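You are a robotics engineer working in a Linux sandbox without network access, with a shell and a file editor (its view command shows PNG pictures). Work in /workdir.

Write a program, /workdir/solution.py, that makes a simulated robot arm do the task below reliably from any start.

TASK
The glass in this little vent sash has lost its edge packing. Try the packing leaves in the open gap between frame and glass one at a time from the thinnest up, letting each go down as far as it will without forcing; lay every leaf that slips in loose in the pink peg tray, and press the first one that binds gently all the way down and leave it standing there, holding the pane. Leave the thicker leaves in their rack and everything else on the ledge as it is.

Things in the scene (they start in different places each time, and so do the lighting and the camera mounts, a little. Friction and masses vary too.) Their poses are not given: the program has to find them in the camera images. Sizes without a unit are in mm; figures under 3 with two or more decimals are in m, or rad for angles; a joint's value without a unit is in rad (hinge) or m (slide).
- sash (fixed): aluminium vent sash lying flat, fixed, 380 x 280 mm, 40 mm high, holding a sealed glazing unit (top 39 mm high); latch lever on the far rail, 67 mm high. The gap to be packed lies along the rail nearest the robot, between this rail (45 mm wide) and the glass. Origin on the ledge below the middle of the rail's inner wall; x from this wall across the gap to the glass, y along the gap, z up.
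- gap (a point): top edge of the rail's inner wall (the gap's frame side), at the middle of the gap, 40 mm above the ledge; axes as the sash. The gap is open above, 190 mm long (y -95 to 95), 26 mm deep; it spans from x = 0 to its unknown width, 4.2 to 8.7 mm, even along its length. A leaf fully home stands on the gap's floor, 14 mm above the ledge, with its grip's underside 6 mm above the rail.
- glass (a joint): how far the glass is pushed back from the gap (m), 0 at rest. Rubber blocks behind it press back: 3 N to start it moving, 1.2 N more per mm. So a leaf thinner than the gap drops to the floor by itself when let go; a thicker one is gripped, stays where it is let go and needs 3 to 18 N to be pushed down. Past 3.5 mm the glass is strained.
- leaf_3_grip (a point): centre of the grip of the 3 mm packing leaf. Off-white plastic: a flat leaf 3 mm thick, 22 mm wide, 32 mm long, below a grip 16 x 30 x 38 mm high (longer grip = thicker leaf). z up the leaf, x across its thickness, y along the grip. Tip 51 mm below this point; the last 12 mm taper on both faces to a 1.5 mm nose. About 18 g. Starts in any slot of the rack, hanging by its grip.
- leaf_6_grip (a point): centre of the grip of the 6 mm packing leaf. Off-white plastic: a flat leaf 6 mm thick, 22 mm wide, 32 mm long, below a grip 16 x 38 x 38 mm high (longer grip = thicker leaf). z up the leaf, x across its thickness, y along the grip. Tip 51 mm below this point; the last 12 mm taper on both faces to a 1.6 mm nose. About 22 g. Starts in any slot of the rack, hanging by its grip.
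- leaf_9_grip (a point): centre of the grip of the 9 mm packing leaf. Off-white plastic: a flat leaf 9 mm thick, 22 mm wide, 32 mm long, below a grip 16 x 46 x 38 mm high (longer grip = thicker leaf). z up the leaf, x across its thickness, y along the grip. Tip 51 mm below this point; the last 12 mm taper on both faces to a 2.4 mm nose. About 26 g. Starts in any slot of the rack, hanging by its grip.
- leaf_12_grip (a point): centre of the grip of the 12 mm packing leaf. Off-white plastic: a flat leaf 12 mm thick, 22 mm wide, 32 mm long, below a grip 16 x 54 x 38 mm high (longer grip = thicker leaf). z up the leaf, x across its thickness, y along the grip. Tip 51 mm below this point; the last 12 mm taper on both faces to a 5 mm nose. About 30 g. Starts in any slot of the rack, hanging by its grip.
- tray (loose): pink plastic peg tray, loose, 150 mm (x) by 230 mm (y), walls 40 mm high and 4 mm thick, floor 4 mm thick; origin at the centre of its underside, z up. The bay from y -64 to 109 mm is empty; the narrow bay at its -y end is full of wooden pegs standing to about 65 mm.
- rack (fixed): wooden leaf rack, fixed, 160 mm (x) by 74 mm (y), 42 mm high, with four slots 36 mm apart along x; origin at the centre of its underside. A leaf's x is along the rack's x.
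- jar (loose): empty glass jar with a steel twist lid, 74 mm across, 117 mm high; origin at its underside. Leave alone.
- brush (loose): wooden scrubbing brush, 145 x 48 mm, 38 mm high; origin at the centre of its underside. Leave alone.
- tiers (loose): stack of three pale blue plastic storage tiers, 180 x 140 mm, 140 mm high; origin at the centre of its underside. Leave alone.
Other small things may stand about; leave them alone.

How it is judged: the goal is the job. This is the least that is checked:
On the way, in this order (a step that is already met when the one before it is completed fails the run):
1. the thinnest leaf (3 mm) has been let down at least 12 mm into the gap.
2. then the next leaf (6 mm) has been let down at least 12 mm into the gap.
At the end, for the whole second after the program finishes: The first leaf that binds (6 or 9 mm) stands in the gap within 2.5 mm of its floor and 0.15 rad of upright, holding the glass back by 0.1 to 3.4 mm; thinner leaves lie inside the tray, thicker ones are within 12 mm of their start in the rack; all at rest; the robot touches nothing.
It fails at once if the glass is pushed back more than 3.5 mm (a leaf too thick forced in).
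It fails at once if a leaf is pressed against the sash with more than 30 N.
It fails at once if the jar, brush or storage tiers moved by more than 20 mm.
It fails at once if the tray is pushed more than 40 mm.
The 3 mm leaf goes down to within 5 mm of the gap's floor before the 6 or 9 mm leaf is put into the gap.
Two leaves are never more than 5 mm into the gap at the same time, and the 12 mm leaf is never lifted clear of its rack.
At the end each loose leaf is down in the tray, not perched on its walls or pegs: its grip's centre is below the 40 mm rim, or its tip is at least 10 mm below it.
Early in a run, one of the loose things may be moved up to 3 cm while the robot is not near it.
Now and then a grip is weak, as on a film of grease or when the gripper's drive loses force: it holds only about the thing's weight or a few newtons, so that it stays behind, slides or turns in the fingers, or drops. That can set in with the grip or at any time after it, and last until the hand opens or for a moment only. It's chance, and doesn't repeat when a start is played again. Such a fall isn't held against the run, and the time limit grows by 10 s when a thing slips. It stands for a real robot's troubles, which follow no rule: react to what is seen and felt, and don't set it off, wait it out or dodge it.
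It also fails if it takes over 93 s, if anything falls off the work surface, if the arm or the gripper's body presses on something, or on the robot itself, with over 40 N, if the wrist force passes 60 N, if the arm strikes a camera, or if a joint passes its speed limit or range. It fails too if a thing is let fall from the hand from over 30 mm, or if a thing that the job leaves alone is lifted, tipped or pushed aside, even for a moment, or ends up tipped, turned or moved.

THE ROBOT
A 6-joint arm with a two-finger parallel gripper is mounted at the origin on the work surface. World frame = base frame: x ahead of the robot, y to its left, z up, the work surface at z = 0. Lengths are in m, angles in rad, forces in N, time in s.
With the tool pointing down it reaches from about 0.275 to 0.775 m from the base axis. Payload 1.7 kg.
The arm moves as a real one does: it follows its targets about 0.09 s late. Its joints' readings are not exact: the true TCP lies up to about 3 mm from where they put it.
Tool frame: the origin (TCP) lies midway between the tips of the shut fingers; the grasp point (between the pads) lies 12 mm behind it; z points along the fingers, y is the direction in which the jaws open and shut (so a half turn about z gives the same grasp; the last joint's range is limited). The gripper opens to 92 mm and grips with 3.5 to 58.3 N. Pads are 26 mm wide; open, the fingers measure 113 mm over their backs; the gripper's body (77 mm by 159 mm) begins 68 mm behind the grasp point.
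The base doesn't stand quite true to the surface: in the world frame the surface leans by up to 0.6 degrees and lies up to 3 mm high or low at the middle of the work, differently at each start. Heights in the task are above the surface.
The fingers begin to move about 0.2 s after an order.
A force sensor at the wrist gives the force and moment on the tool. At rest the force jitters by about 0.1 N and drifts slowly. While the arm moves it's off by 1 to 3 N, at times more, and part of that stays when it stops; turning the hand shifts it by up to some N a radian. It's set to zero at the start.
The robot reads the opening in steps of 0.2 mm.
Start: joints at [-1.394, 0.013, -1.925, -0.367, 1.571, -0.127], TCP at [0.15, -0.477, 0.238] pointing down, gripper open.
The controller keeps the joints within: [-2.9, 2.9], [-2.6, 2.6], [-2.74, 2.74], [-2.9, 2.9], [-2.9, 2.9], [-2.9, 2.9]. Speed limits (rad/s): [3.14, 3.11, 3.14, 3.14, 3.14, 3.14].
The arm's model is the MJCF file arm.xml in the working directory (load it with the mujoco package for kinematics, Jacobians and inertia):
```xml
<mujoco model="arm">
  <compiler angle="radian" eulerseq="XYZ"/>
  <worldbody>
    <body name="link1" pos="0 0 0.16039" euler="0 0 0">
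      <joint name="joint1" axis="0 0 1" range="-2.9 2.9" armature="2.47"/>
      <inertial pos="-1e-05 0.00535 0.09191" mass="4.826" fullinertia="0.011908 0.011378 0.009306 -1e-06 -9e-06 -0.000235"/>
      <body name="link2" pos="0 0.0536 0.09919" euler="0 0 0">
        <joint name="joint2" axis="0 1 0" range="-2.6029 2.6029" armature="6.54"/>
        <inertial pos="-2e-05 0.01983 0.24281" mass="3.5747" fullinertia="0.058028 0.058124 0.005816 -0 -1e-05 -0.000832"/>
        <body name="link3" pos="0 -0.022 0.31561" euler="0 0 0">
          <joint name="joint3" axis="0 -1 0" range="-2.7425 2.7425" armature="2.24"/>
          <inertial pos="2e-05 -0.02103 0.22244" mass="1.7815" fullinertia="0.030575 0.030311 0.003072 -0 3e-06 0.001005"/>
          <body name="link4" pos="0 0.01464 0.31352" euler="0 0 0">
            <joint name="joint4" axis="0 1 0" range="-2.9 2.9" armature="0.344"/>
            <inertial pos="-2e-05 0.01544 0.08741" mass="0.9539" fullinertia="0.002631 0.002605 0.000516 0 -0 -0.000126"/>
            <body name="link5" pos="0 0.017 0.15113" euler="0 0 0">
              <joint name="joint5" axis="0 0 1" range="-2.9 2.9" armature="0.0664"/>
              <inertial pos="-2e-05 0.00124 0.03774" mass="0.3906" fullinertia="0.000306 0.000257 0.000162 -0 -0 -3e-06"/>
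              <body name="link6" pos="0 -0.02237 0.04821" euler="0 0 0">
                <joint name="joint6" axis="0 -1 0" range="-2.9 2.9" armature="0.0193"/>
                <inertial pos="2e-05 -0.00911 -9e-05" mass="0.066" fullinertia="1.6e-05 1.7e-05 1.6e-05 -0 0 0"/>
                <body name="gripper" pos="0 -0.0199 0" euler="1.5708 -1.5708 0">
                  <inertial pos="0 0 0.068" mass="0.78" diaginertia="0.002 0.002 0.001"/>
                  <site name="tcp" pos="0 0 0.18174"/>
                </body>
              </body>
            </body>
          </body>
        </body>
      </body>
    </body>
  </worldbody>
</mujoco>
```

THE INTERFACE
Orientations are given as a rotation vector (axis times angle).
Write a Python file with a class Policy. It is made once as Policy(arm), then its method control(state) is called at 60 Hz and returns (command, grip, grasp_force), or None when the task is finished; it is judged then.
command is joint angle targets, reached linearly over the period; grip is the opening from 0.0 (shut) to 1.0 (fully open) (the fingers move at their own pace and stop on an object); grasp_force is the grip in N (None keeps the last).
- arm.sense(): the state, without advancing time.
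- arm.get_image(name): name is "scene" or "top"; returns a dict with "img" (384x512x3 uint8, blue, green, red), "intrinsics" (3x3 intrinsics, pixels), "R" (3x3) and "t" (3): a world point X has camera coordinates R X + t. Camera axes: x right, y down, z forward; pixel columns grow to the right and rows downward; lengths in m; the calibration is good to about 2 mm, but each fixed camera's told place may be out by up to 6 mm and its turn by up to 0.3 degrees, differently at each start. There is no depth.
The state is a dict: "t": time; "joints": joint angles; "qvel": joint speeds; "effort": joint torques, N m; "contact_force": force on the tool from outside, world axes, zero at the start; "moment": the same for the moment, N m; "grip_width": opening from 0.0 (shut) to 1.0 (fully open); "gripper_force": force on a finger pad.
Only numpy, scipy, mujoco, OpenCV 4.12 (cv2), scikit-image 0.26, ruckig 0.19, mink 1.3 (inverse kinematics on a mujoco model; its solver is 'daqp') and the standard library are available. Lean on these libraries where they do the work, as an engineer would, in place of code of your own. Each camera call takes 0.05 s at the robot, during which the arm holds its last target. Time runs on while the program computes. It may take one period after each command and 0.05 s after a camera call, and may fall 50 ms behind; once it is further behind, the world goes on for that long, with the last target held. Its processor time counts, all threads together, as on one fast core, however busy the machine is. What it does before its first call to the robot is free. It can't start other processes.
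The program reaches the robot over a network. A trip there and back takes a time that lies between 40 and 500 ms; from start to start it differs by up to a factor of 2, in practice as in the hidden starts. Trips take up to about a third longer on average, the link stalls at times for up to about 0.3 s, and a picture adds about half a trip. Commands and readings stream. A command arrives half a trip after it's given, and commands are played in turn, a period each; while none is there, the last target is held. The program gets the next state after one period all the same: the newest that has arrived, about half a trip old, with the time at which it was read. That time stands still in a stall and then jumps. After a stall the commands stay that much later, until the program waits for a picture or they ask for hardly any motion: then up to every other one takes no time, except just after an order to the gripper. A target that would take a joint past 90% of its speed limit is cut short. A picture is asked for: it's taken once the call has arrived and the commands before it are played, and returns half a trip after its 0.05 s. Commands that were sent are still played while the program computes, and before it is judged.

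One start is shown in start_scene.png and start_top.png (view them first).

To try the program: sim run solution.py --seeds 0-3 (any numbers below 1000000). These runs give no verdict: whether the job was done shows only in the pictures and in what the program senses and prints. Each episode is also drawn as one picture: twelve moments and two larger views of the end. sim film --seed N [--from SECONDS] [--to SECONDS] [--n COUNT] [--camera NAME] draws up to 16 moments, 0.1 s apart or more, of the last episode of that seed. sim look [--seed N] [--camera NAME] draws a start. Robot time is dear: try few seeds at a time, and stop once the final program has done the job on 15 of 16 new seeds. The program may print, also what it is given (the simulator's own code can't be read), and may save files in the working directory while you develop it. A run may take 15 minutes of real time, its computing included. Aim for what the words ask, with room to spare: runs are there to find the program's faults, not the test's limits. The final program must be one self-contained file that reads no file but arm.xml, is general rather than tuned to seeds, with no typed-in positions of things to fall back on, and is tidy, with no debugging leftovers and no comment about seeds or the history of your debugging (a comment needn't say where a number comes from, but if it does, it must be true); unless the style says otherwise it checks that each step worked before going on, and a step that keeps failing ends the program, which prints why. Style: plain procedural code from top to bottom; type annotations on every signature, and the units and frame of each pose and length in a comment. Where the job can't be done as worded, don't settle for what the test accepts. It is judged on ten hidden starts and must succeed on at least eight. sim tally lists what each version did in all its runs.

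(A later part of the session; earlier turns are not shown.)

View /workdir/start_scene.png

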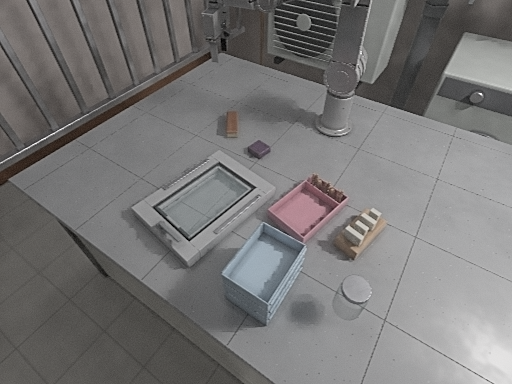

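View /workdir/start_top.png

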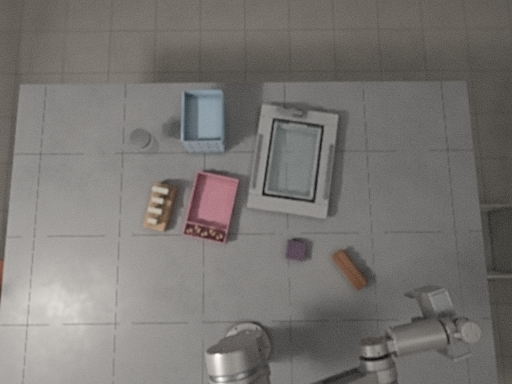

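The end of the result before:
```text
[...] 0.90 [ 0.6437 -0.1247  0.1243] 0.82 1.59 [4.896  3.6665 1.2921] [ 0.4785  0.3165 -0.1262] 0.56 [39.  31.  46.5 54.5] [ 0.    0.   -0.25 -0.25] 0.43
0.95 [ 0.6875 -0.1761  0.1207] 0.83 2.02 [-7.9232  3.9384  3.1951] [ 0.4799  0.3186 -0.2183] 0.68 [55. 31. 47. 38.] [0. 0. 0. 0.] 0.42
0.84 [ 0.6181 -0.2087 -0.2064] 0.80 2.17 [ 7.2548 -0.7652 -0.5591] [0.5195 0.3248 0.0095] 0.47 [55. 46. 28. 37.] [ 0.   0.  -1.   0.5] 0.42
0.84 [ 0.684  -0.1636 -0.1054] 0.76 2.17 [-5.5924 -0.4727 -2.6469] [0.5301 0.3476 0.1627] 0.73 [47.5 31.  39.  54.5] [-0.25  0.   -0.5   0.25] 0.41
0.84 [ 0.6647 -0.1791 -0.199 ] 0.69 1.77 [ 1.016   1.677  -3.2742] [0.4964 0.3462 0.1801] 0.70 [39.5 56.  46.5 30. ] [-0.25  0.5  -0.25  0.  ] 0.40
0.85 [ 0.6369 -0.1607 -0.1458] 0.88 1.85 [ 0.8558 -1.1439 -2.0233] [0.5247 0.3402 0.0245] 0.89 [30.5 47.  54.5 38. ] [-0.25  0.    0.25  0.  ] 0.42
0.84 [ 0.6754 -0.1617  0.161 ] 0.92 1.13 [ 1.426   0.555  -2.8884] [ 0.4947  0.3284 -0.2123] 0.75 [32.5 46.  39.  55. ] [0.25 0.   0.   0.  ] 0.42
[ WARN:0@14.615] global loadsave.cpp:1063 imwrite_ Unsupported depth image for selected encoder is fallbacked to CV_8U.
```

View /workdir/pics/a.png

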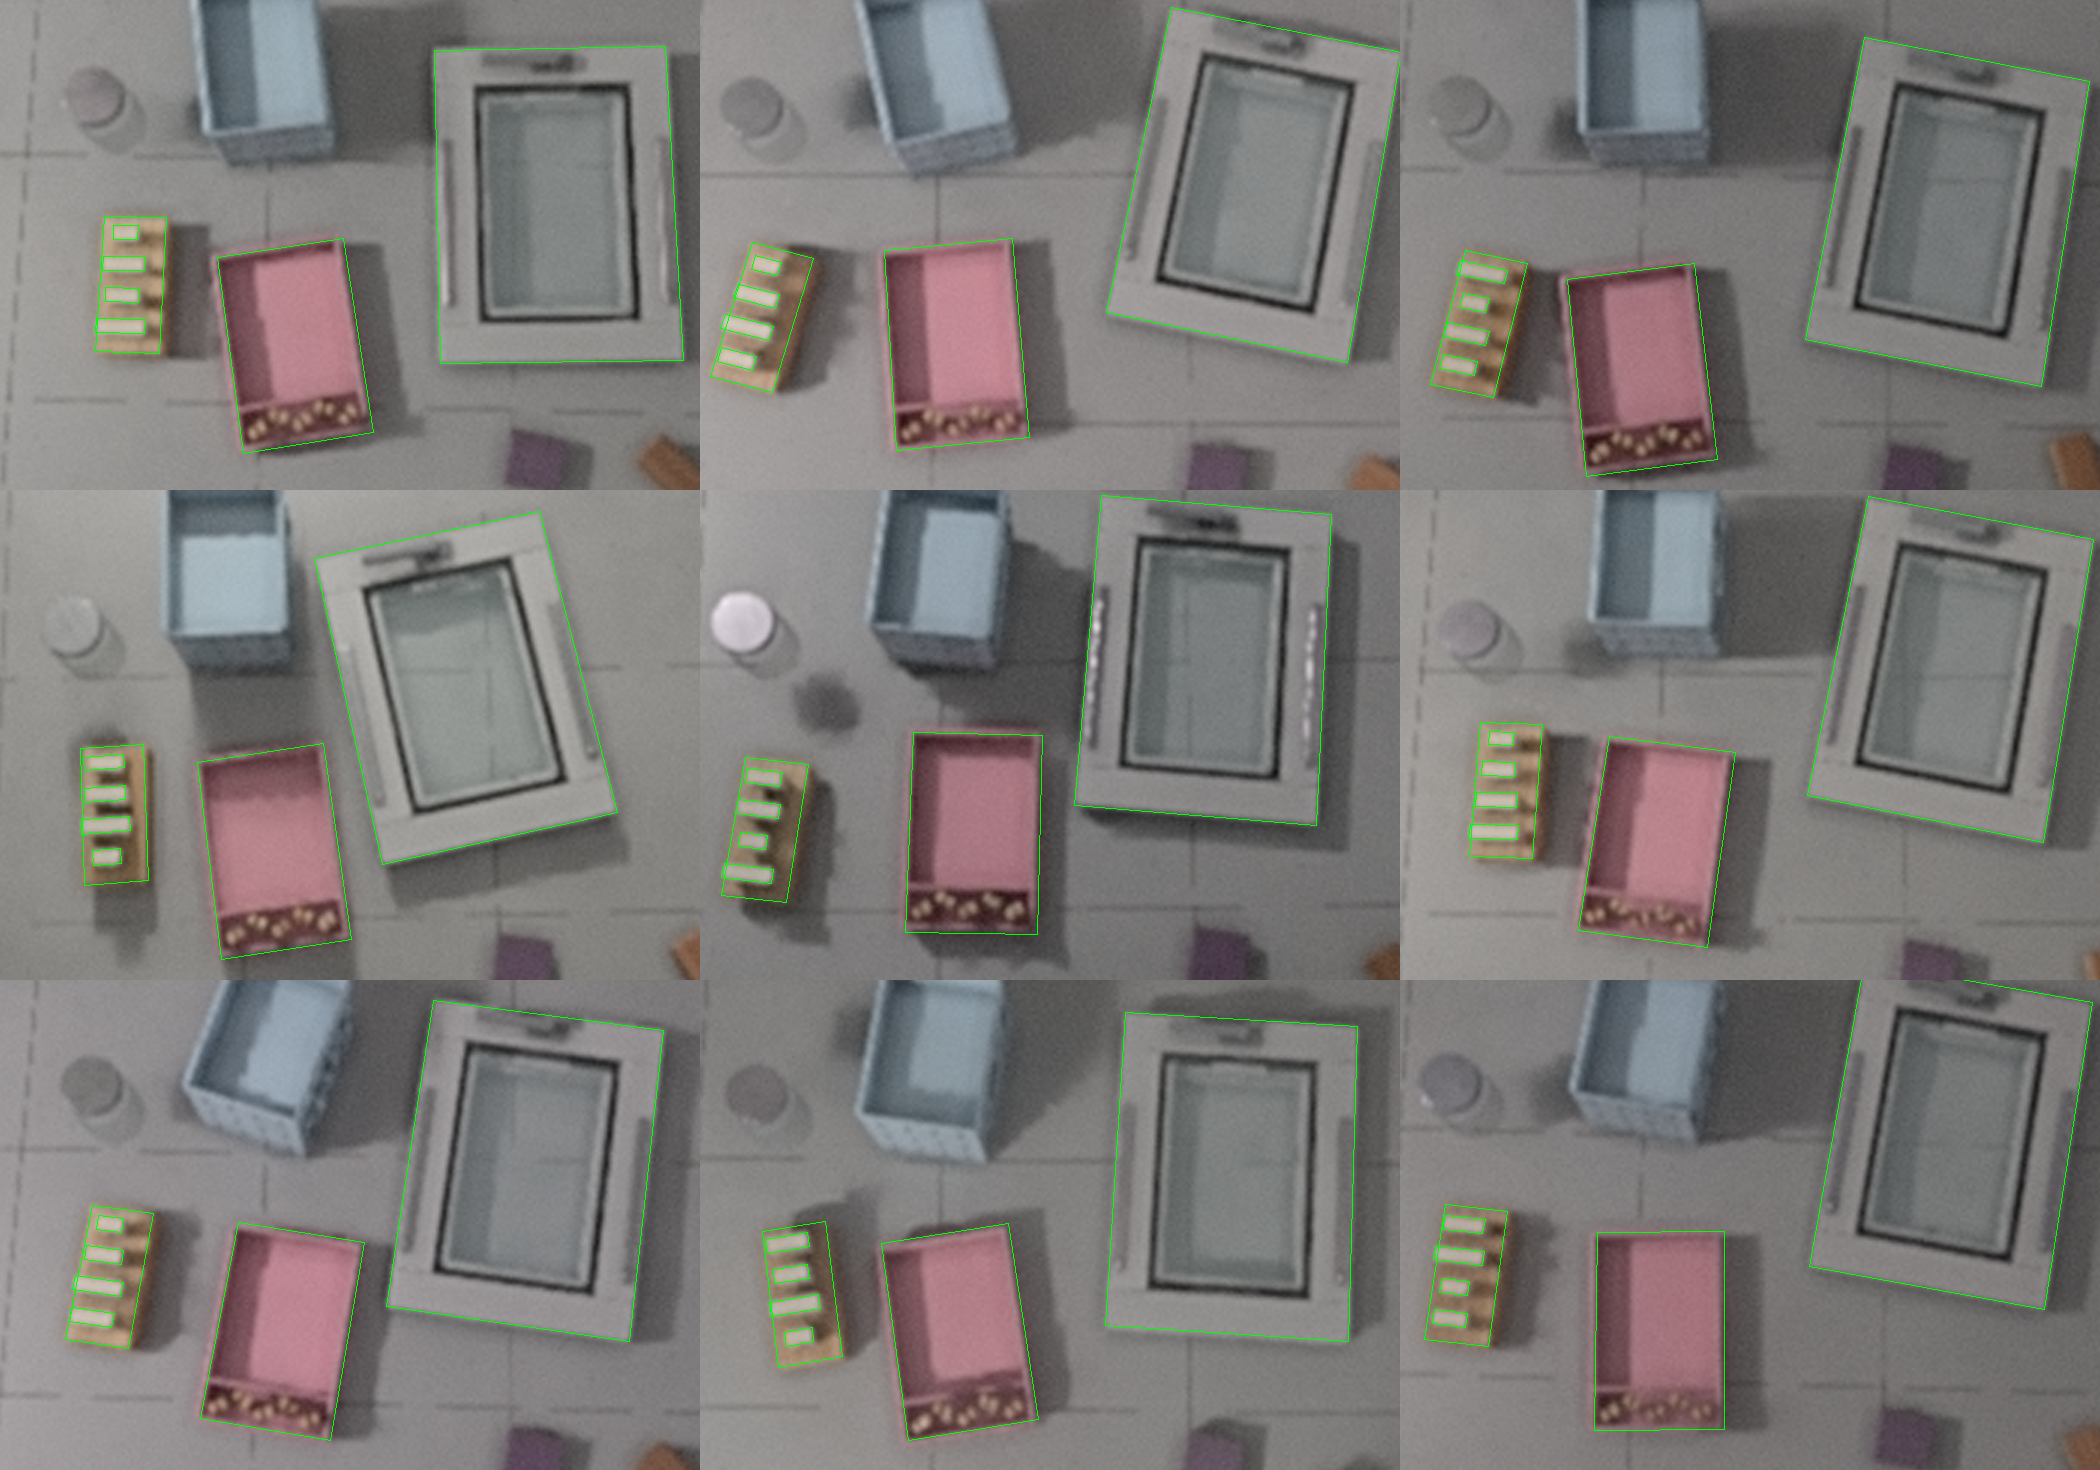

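```bash
cd /workdir; cat > mot.py <<'E'
import mujoco, mink, ruckig, pickle, time
from scipy.spatial.transform import Rotation
from types import SimpleNamespace
DT=1/60
def tool_rot(yaw,tilt=0.):
    c,s=np.cos(yaw),np.sin(yaw)
    return np.array([[-s,c,0],[c,s,0],[0,0,-1.]])@Rotation.from_rotvec([0,tilt,0]).as_matrix()
def make(arm):
    m=mujoco.MjModel.from_xml_path('arm.xml')
    r=SimpleNamespace(arm=arm,m=m,d=mujoco.MjData(m),cfg=mink.Configuration(m),task=mink.FrameTask('tcp','site',1.,1.),grip=1.,force=30.,log=[],tag='')
    r.s=arm.sense(); r.q=r.s['joints'].copy(); r.goal=np.r_[fk(r,r.q),0,0]
    return r
def fk(r,q):
    r.d.qpos[:]=q; mujoco.mj_kinematics(r.m,r.d); return r.d.site_xpos[0].copy()
def ik(r,pose,q):
    r.cfg.update(q); r.task.set_target(mink.SE3.from_rotation_and_translation(mink.SO3.from_matrix(tool_rot(*pose[3:])),pose[:3]))
    for _ in range(60):
        v=mink.solve_ik(r.cfg,[r.task],1.,'daqp',damping=1e-6,limits=[])
        n=np.abs(v).max(); r.cfg.integrate_inplace(v,min(1,.3/max(n,1e-9)))
        if n<1e-3: break
    return r.cfg.q.copy()
def tick(r):
    r.log.append((r.tag,r.s['t'],*r.goal[:3],*fk(r,r.s['joints']),*r.s['contact_force'],*r.s['moment'],r.s['grip_width']*92,r.s['gripper_force']))
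    yield r.q.copy(),r.grip,r.force
def step(r,pose):
    r.goal=np.array(pose,float); r.q=ik(r,r.goal,r.q); yield from tick(r)
def wait(r,t):
    for _ in range(round(t/DT)): yield from tick(r)
def profile(a,b,v,acc):
    n=len(a); i=ruckig.InputParameter(n); i.current_position=list(a); i.target_position=list(b)
    i.max_velocity=[v]*n;i.max_acceleration=[acc]*n;i.max_jerk=[acc*10]*n; i.synchronization=ruckig.Synchronization.Phase
    tr=ruckig.Trajectory(n); ruckig.Ruckig(n).calculate(i,tr)
    return [np.array(tr.at_time(min(t,tr.duration))[0]) for t in np.arange(DT,tr.duration+DT,DT)]
def swing(r,pose):
    for q in profile(r.q,ik(r,pose,r.q),1.8,4.):
        r.q=q; r.goal[:3]=fk(r,q); yield from tick(r)
    r.goal=np.array(pose,float)
def line(r,pose,v=.25,a=1.2):
    w=np.array([1,1,1,.2,.2])
    for p in profile(r.goal*w,np.array(pose)*w,v,a): yield from step(r,p/w)
def tcp(r): return fk(r,r.s['joints'])
def at(pose,x,y,z): return np.r_[place(pose,[x,y,z]),pose[2],0]
def touch(r,d,dist,v=.01,th=5):
    yield from wait(r,.4); f0=r.s['contact_force'].copy(); p0=r.goal.copy()
    for k in range(int(dist/v/DT)):
        yield from step(r,p0+np.r_[d,0,0]*v*DT*k)
        if (f0-r.s['contact_force'])@d>th: break
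    p=tcp(r)
    yield from wait(r,.4)
    print(r.tag,'touch',p,tcp(r),r.goal,r.s['contact_force']-f0)
    yield from line(r,r.goal-np.r_[d,0,0]*.004,v=.005)
    yield from wait(r,.3)
    return p
class Policy:
    def __init__(s,arm): s.r=make(arm); s.g=job(s.r)
    def control(s,state):
        s.r.s=state; c=next(s.g,None)
        if c is None: pickle.dump(s.r.log,open('/workdir/data/log_%d.pkl'%(time.time()*1000),'wb'))
        return c
E
cat > e1.py <<'E'
def snap(r,n):
    cv2.imwrite('/workdir/pics/s_%s.png'%n,np.hstack([r.arm.get_image(c)['img'] for c in('top','scene')]))
def job(r):
    np.set_printoptions(precision=4,suppress=True)
    v=r.arm.get_image('top'); F=features(v); sash=find_sash(v,F)[0]; rack,_,L,_=find_rack(v,F)
    print(sash,rack,L); fk(r,r.q); print(r.d.site_xmat[0])
    ex=np.array([np.cos(rack[2]),np.sin(rack[2]),0]); dn=np.array([0,0,-1.])
    r.grip=0; r.tag='swing'
    yield from swing(r,at(rack,-.108,0,.13)); print(r.q)
    yield from line(r,at(rack,-.108,0,.03))
    r.tag='rackx'; p=yield from touch(r,ex,.035)
    off=(p-place(rack,[0,0,0]))@ex; print('off',off)
    yield from line(r,r.goal+[0,0,.07,0,0])
    rack[:2]+=ex[:2]*(off+.080+.0105)
    x=SLOTS[L.argmin()]
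    r.tag='griptop'
    yield from line(r,at(rack,x,0,.10)); yield from line(r,at(rack,x,0,.09))
    p=yield from touch(r,dn,.02); dz=p[2]-.08
    r.grip=25/92; r.tag='pick'; yield from wait(r,.8)
    yield from line(r,at(rack,x,0,.055+dz),v=.03); yield from wait(r,.3); snap(r,'a')
    r.grip=0; yield from wait(r,1.)
    yield from line(r,at(rack,x,0,.14))
    r.tag='carry'
    yield from swing(r,at(sash,-.205,0,.14)); snap(r,'b')
    yield from line(r,at(sash,-.205,0,.022+.045))
    ex=np.array([np.cos(sash[2]),np.sin(sash[2]),0])
    r.tag='railx'; p=yield from touch(r,ex,.03)
    off=(p-place(sash,[0,0,0]))@ex; print('off',off)
    sash[:2]+=ex[:2]*(off+.0015+.045)
    yield from line(r,r.goal+[0,0,.03,0,0])
    yield from line(r,at(sash,-.01,0,.095)); r.tag='railz'
    p=yield from touch(r,dn,.03); top=p[2]
    yield from line(r,at(sash,.002,0,top+.003)); r.tag='floor'
    p=yield from touch(r,dn,.035); print('depth',top-p[2]); snap(r,'c')
    r.tag='wall'; p=yield from touch(r,-ex,.01,v=.003,th=4)  if 0 else iter(())
    p0=r.goal.copy(); yield from line(r,p0-np.r_[ex,0,0]*.0015,v=.002); yield from wait(r,.4)
    r.tag='glass'; p0=r.goal.copy();f0=r.s['contact_force'].copy()
    for k in range(250):
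        yield from step(r,p0+np.r_[ex,0,0]*.002*DT*k)
        if (p0[:3]-r.goal[:3])@-ex>.002 and r.s['contact_force']@-ex>5+fb@-ex: break
        if k==50 or k==0: fb=r.s['contact_force'].copy()
    yield from line(r,at(sash,.002,0,r.goal[2]),v=.003); yield from wait(r,.4)
    r.tag='out'; yield from line(r,r.goal+[0,0,.05,0,0],v=.05)
    print(sash)
E
(sed '/^if __name__/,$d' vis.py; cat mot.py e1.py) > exp.py; sim run exp.py --seeds 0
cat > pl.py <<'E'
import pickle,glob,sys,numpy as np,cv2
f=sys.argv[1] if len(sys.argv)>1 and sys.argv[1]!='-' else sorted(glob.glob('data/log_*'))[-1]
L=pickle.load(open(f,'rb')); tags=[l[0] for l in L]; A=np.array([l[1:] for l in L])
t0,t1=(float(sys.argv[2]),float(sys.argv[3])) if len(sys.argv)>3 else (0,1e9)
k=(A[:,0]>=t0)&(A[:,0]<=t1); A=A[k]; tags=[t for t,kk in zip(tags,k) if kk]; t=A[:,0]
W,H=1800,260
def panel(Y,name,lim=None):
    im=np.full((H,W,3),255,'uint8'); lo,hi=Y.min(),Y.max()
    if lim: lo,hi=max(lo,-lim),min(hi,lim)
    hi+=1e-6; X=60+(t-t[0])/(t[-1]-t[0])*(W-70); fy=lambda y:H-10-(y-lo)/(hi-lo)*(H-20)
    st=10**np.floor(np.log10((hi-lo)/3)); st*= 1 if (hi-lo)/st<12 else 2
    for y in np.arange(np.ceil(lo/st)*st,hi,st): cv2.line(im,(60,int(fy(y))),(W,int(fy(y))),(225,)*3); cv2.putText(im,'%.4g'%y,(2,int(fy(y))+4),0,.4,(0,0,0))
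    for i in range(len(t)):
        if i==0 or tags[i]!=tags[i-1]: cv2.line(im,(int(X[i]),0),(int(X[i]),H),(170,)*3); cv2.putText(im,'%s %.1f'%(tags[i],t[i]),(int(X[i]),25+12*(i%4)),0,.4,(0,0,0))
    for y,c in zip(Y.T,[(0,0,255),(0,160,0),(255,0,0)]): cv2.polylines(im,[np.c_[X,np.clip(fy(y),0,H)].astype('int32')],False,c,1,cv2.LINE_AA)
    cv2.putText(im,name,(70,12),0,.5,(0,0,0)); return im
cv2.imwrite('pics/p.png',np.vstack([panel(A[:,7:10],'F',25),panel((A[:,1:4]-A[:,4:7])*1e3,'cmd-meas',4),panel(A[:,[4,1]]*1e3,'x'),panel(A[:,[6,3]]*1e3,'z'),panel(A[:,13:15],'grip'),panel(A[:,10:13],'M')]))
E
python3 pl.py; ls pics
```

View /workdir/pics/p.png

```text
seed 0: ran (35.66 s, 0.5 s of it while the program computed)
  peaks (forces smoothed over 0.04 s; joint_speed as a share of its limit): {'wrist_N': 28.14, 'joint_speed': 0.58}
  printed:
    [ 0.6666 -0.228  -0.2164] [ 0.5089  0.3446 -0.2611] [0.0405 0.056  0.048  0.0305]
    [ 0.2992 -0.9542 -0.0002 -0.9542 -0.2992  0.0013 -0.0013 -0.0002 -1.    ]
    [ 0.6289  0.3473 -1.925  -0.7015  1.5708 -0.6808]
    rackx touch [0.4165 0.3693 0.03  ] [0.4165 0.3694 0.0298] [ 0.4181  0.3689  0.03   -0.2611  0.    ] [-13.2491  -3.9678  10.4558]
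    off -0.09566524471006185
    griptop touch [0.5567 0.3323 0.0862] [0.5575 0.3326 0.0861] [ 0.5561  0.332   0.0837 -0.2611  0.    ] [-1.5941 -1.0576  8.4329]
    railx touch [ 0.4755 -0.1861  0.0669] [ 0.4758 -0.1861  0.066 ] [ 0.4771 -0.1864  0.067  -0.2164  0.    ] [-12.1435   2.9957   8.8746]
    off -0.195615868266096
    railz touch [ 0.5113 -0.1939  0.0872] [ 0.5118 -0.1941  0.0868] [ 0.5112 -0.1939  0.0855 -0.2164  0.    ] [-8.8212  4.0296 13.6603]
    floor touch [ 0.523  -0.1964  0.0612] [ 0.5246 -0.1974  0.0605] [ 0.5229 -0.1964  0.0577 -0.2164  0.    ] [-7.0499  2.6044 19.9932]
    depth 0.026024005451114635
    [ 0.5209 -0.196  -0.2164]
seed 0 drawn, picture: /workdir/pics/film_17_0.png
1 run
a.png
b.png
film_17_0.png
look_1.png
p.png
s_a.png
s_b.png
s_c.png
```

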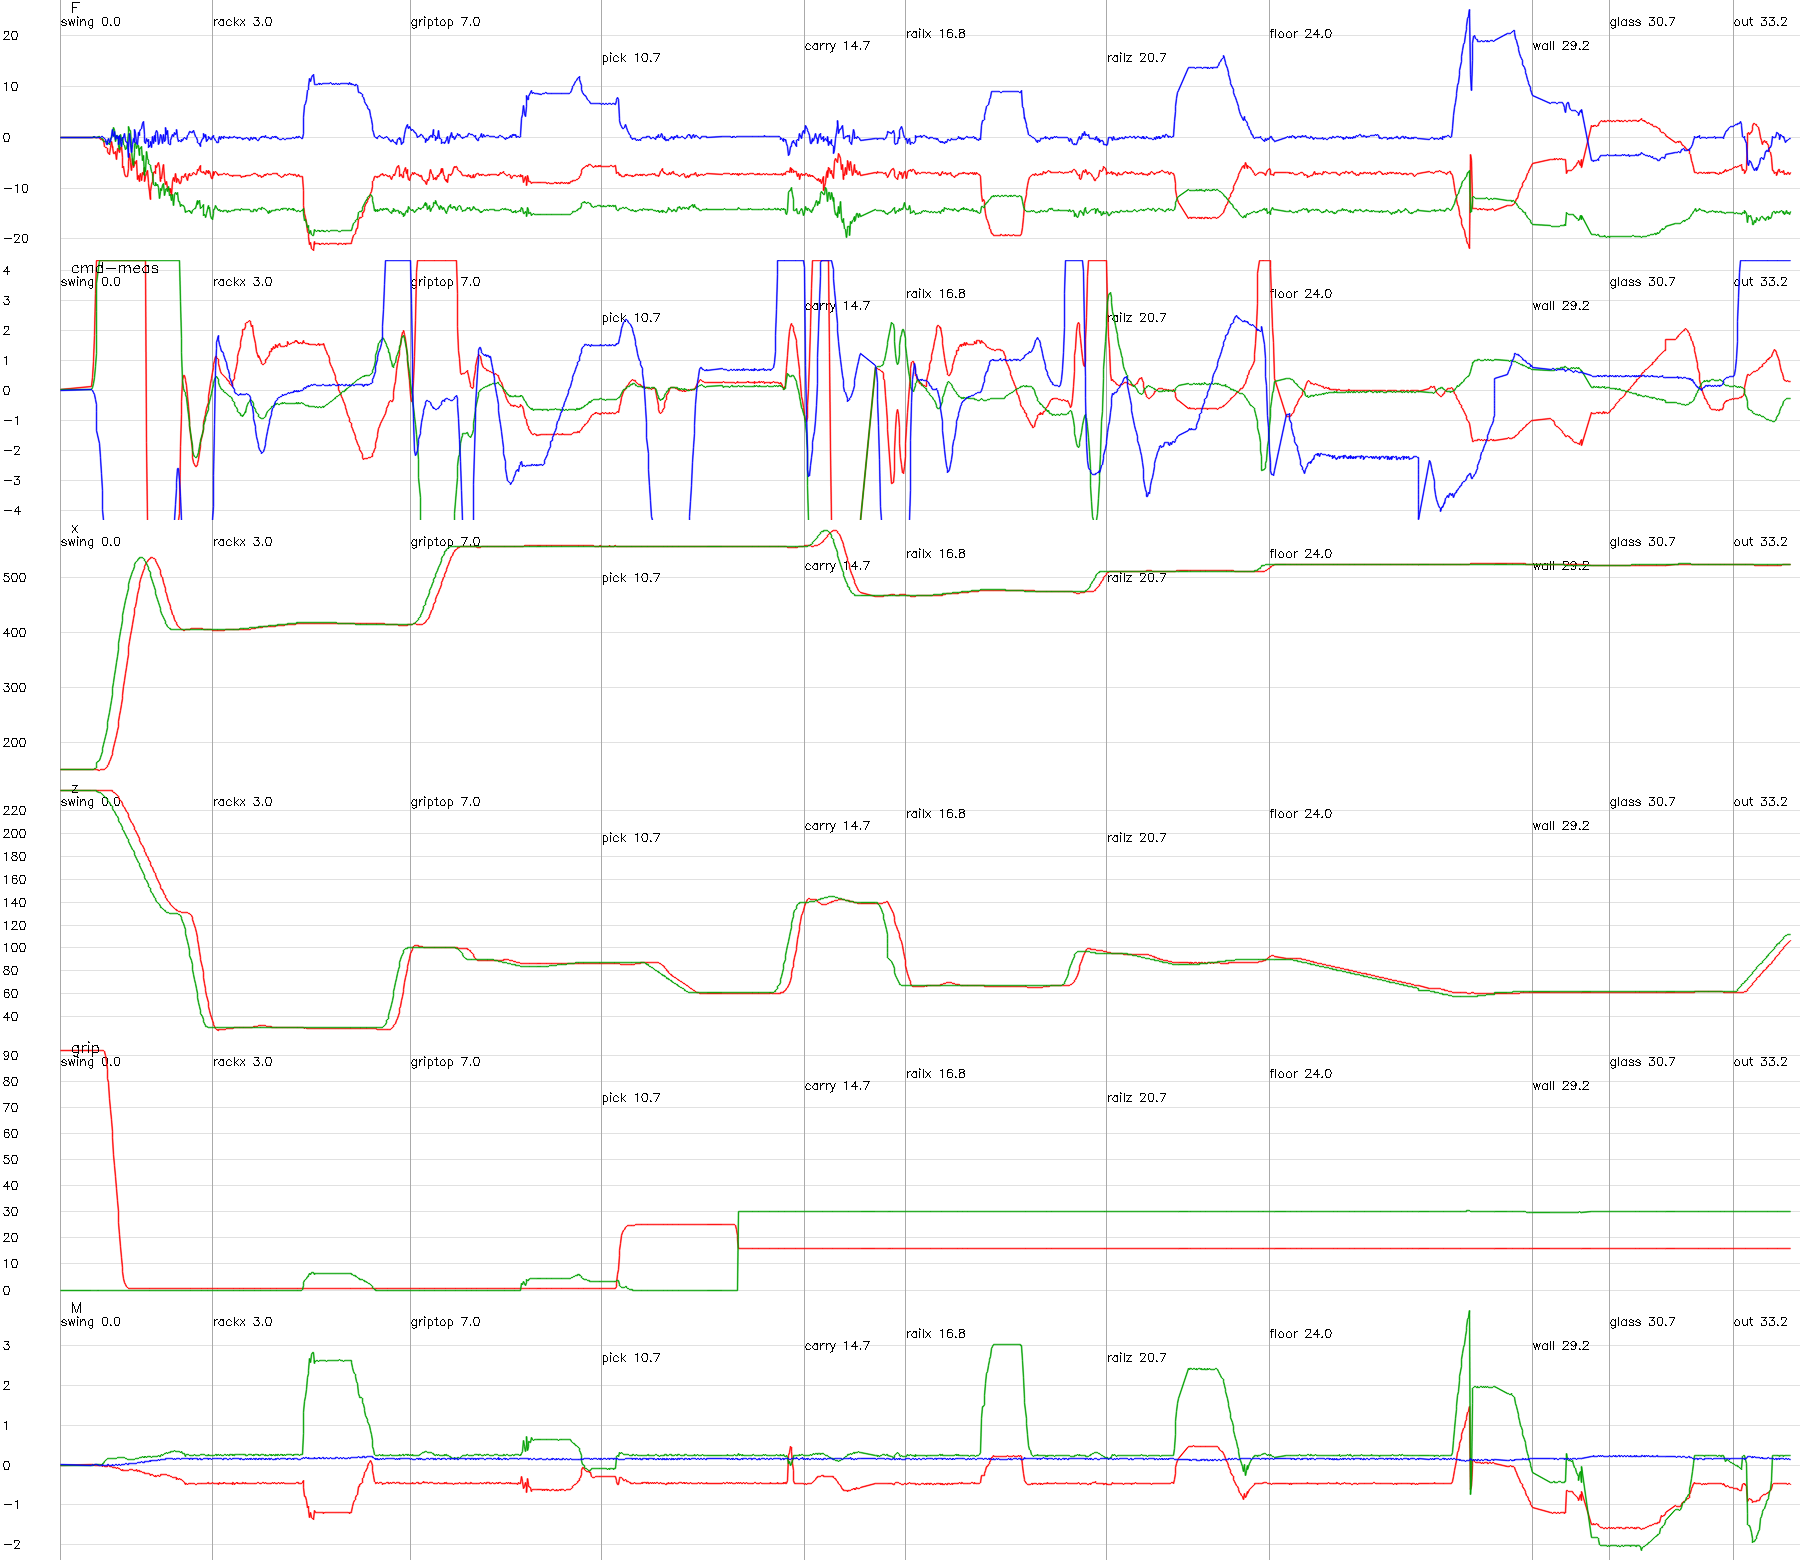

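View /workdir/pics/film_17_0.png

```bash
cd /workdir; python3 -c "
import cv2,numpy as np
a,b,c=[cv2.imread('pics/s_%s.png'%n) for n in 'abc']
z=lambda i:cv2.resize(i,None,fx=4,fy=4,interpolation=cv2.INTER_CUBIC)
cv2.imwrite('pics/a.png',np.vstack([np.hstack([z(a[130:270,800:950]),z(b[50:190,690:840]),z(c[70:210,680:830])]),np.hstack([z(a[120:260,70:220]),z(b[140:280,220:370]),z(c[130:270,230:380])])]))"
```

View /workdir/pics/a.png

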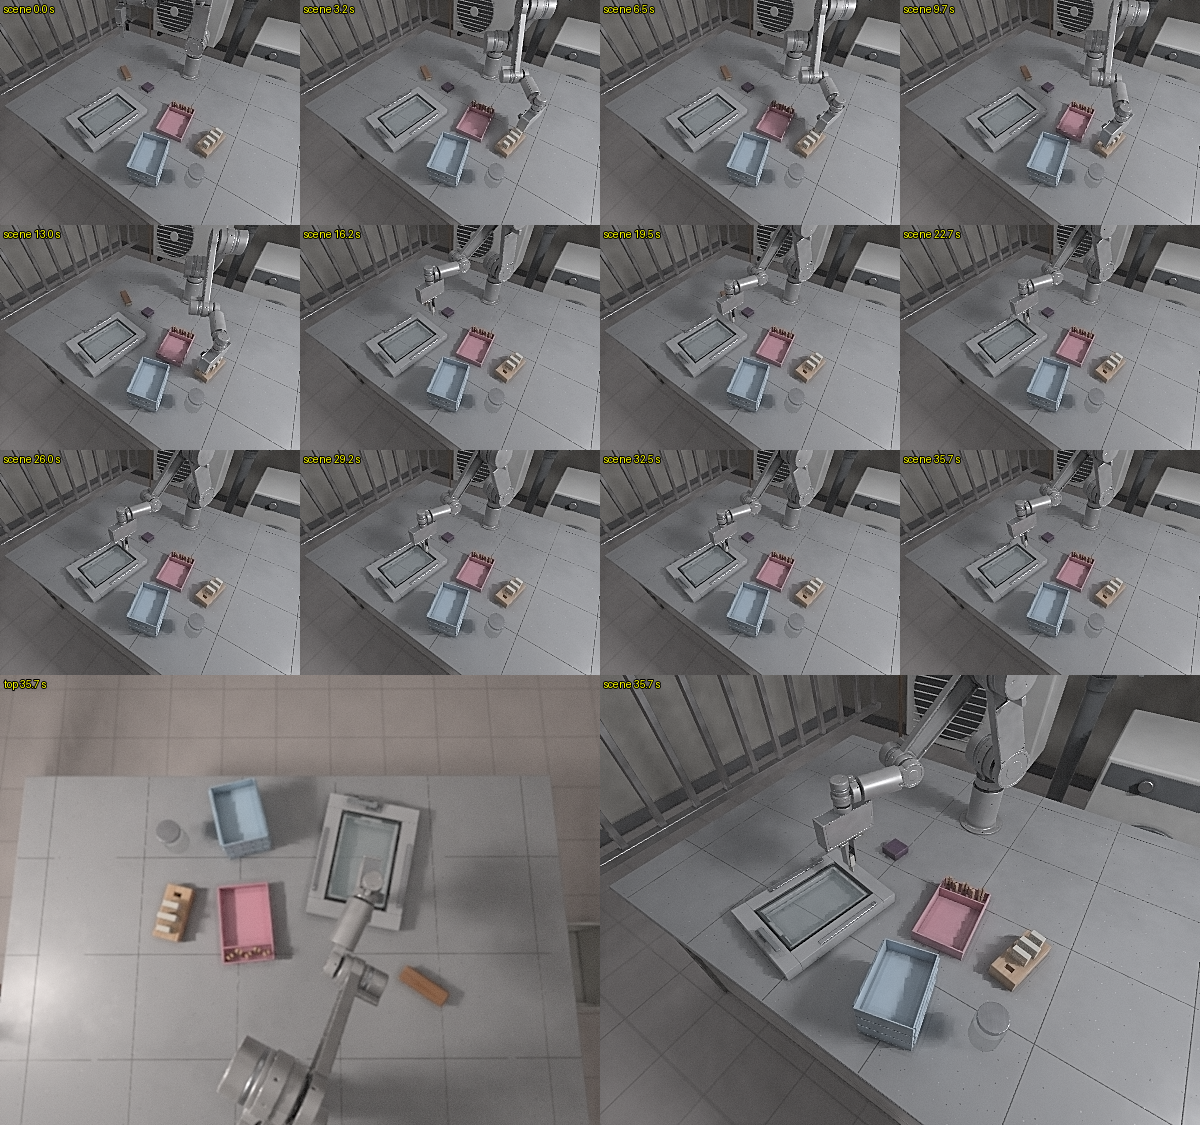

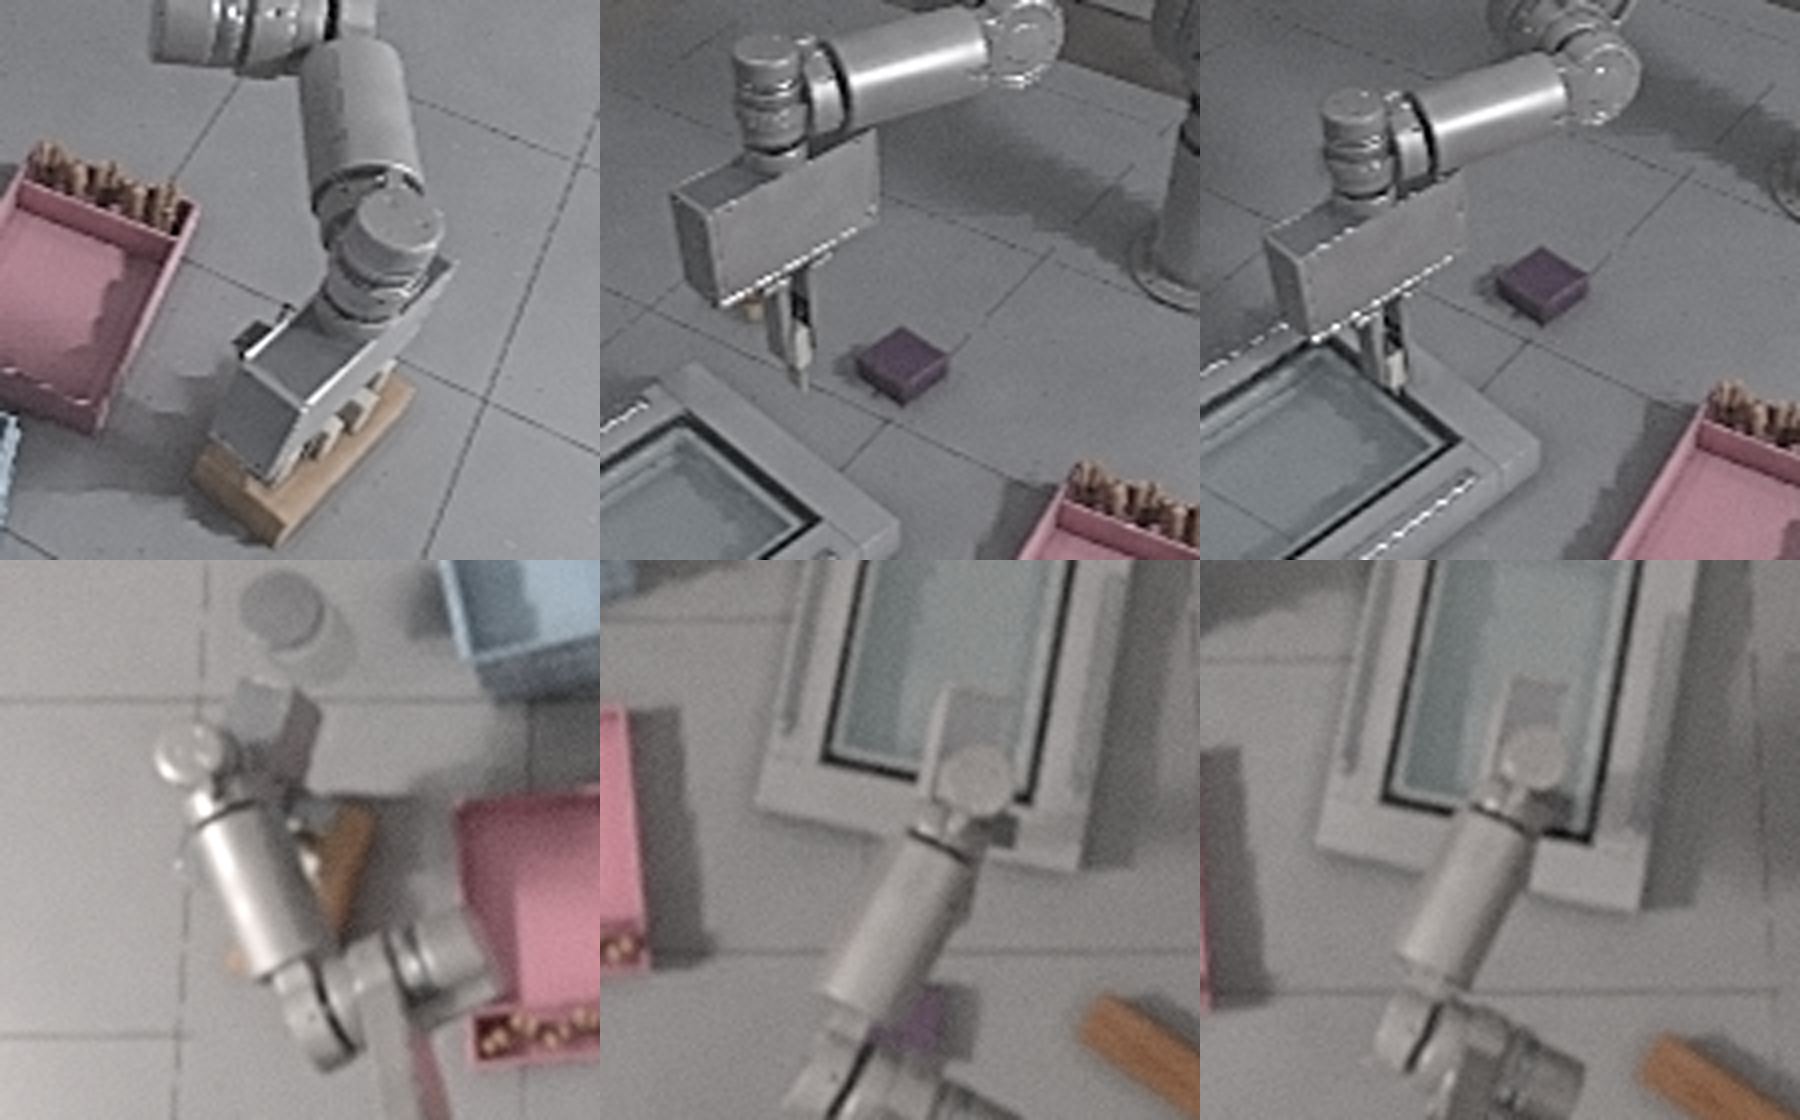

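```bash
cd /workdir; sed -i "s/r.s\['gripper_force'\]))/r.s['gripper_force'],*r.q,*r.s['joints'],*r.s['effort']))/" mot.py; cat > e2.py <<'E'
def job(r):
    p=np.array([.5,-.17,.15,-.1,0])
    r.tag='swing'; yield from swing(r,p); yield from wait(r,1)
    for ax,d,v in((2,-.02,.02),(2,.02,.02),(0,.006,.006),(0,-.006,.006),(2,-.01,.008),(0,.001,.01),(0,-.002,.01)):
        r.tag='%d %g'%(ax,d); p[ax]+=d; yield from line(r,p,v=v); yield from wait(r,.9)
E
(sed '/^if __name__/,$d' vis.py; cat mot.py e2.py) > exp.py; sim run exp.py --seeds 1
sed '$d' pl.py > pj.py; cat >> pj.py <<'E'
qc=A[:,15:21]; qm=A[:,21:27]; e=A[:,27:33]
cv2.imwrite('pics/p.png',np.vstack([panel(np.c_[qc[:,j]-qc[0,j],qm[:,j]-qc[0,j]]*1e3,'j%d'%(j+1)) for j in range(4)]+[panel(e[:,1:4]-e[0,1:4],'eff'),panel(np.c_[A[:,[1,4]]]*1e3,'x')]))
E
python3 pj.py - 2 30
```

View /workdir/pics/p.png

```text
seed 1: ran (16.2 s)
  peaks (forces smoothed over 0.04 s; joint_speed as a share of its limit): {'wrist_N': 0.99, 'joint_speed': 0.57}
seed 1 drawn, picture: /workdir/pics/film_18_1.png
1 run
```

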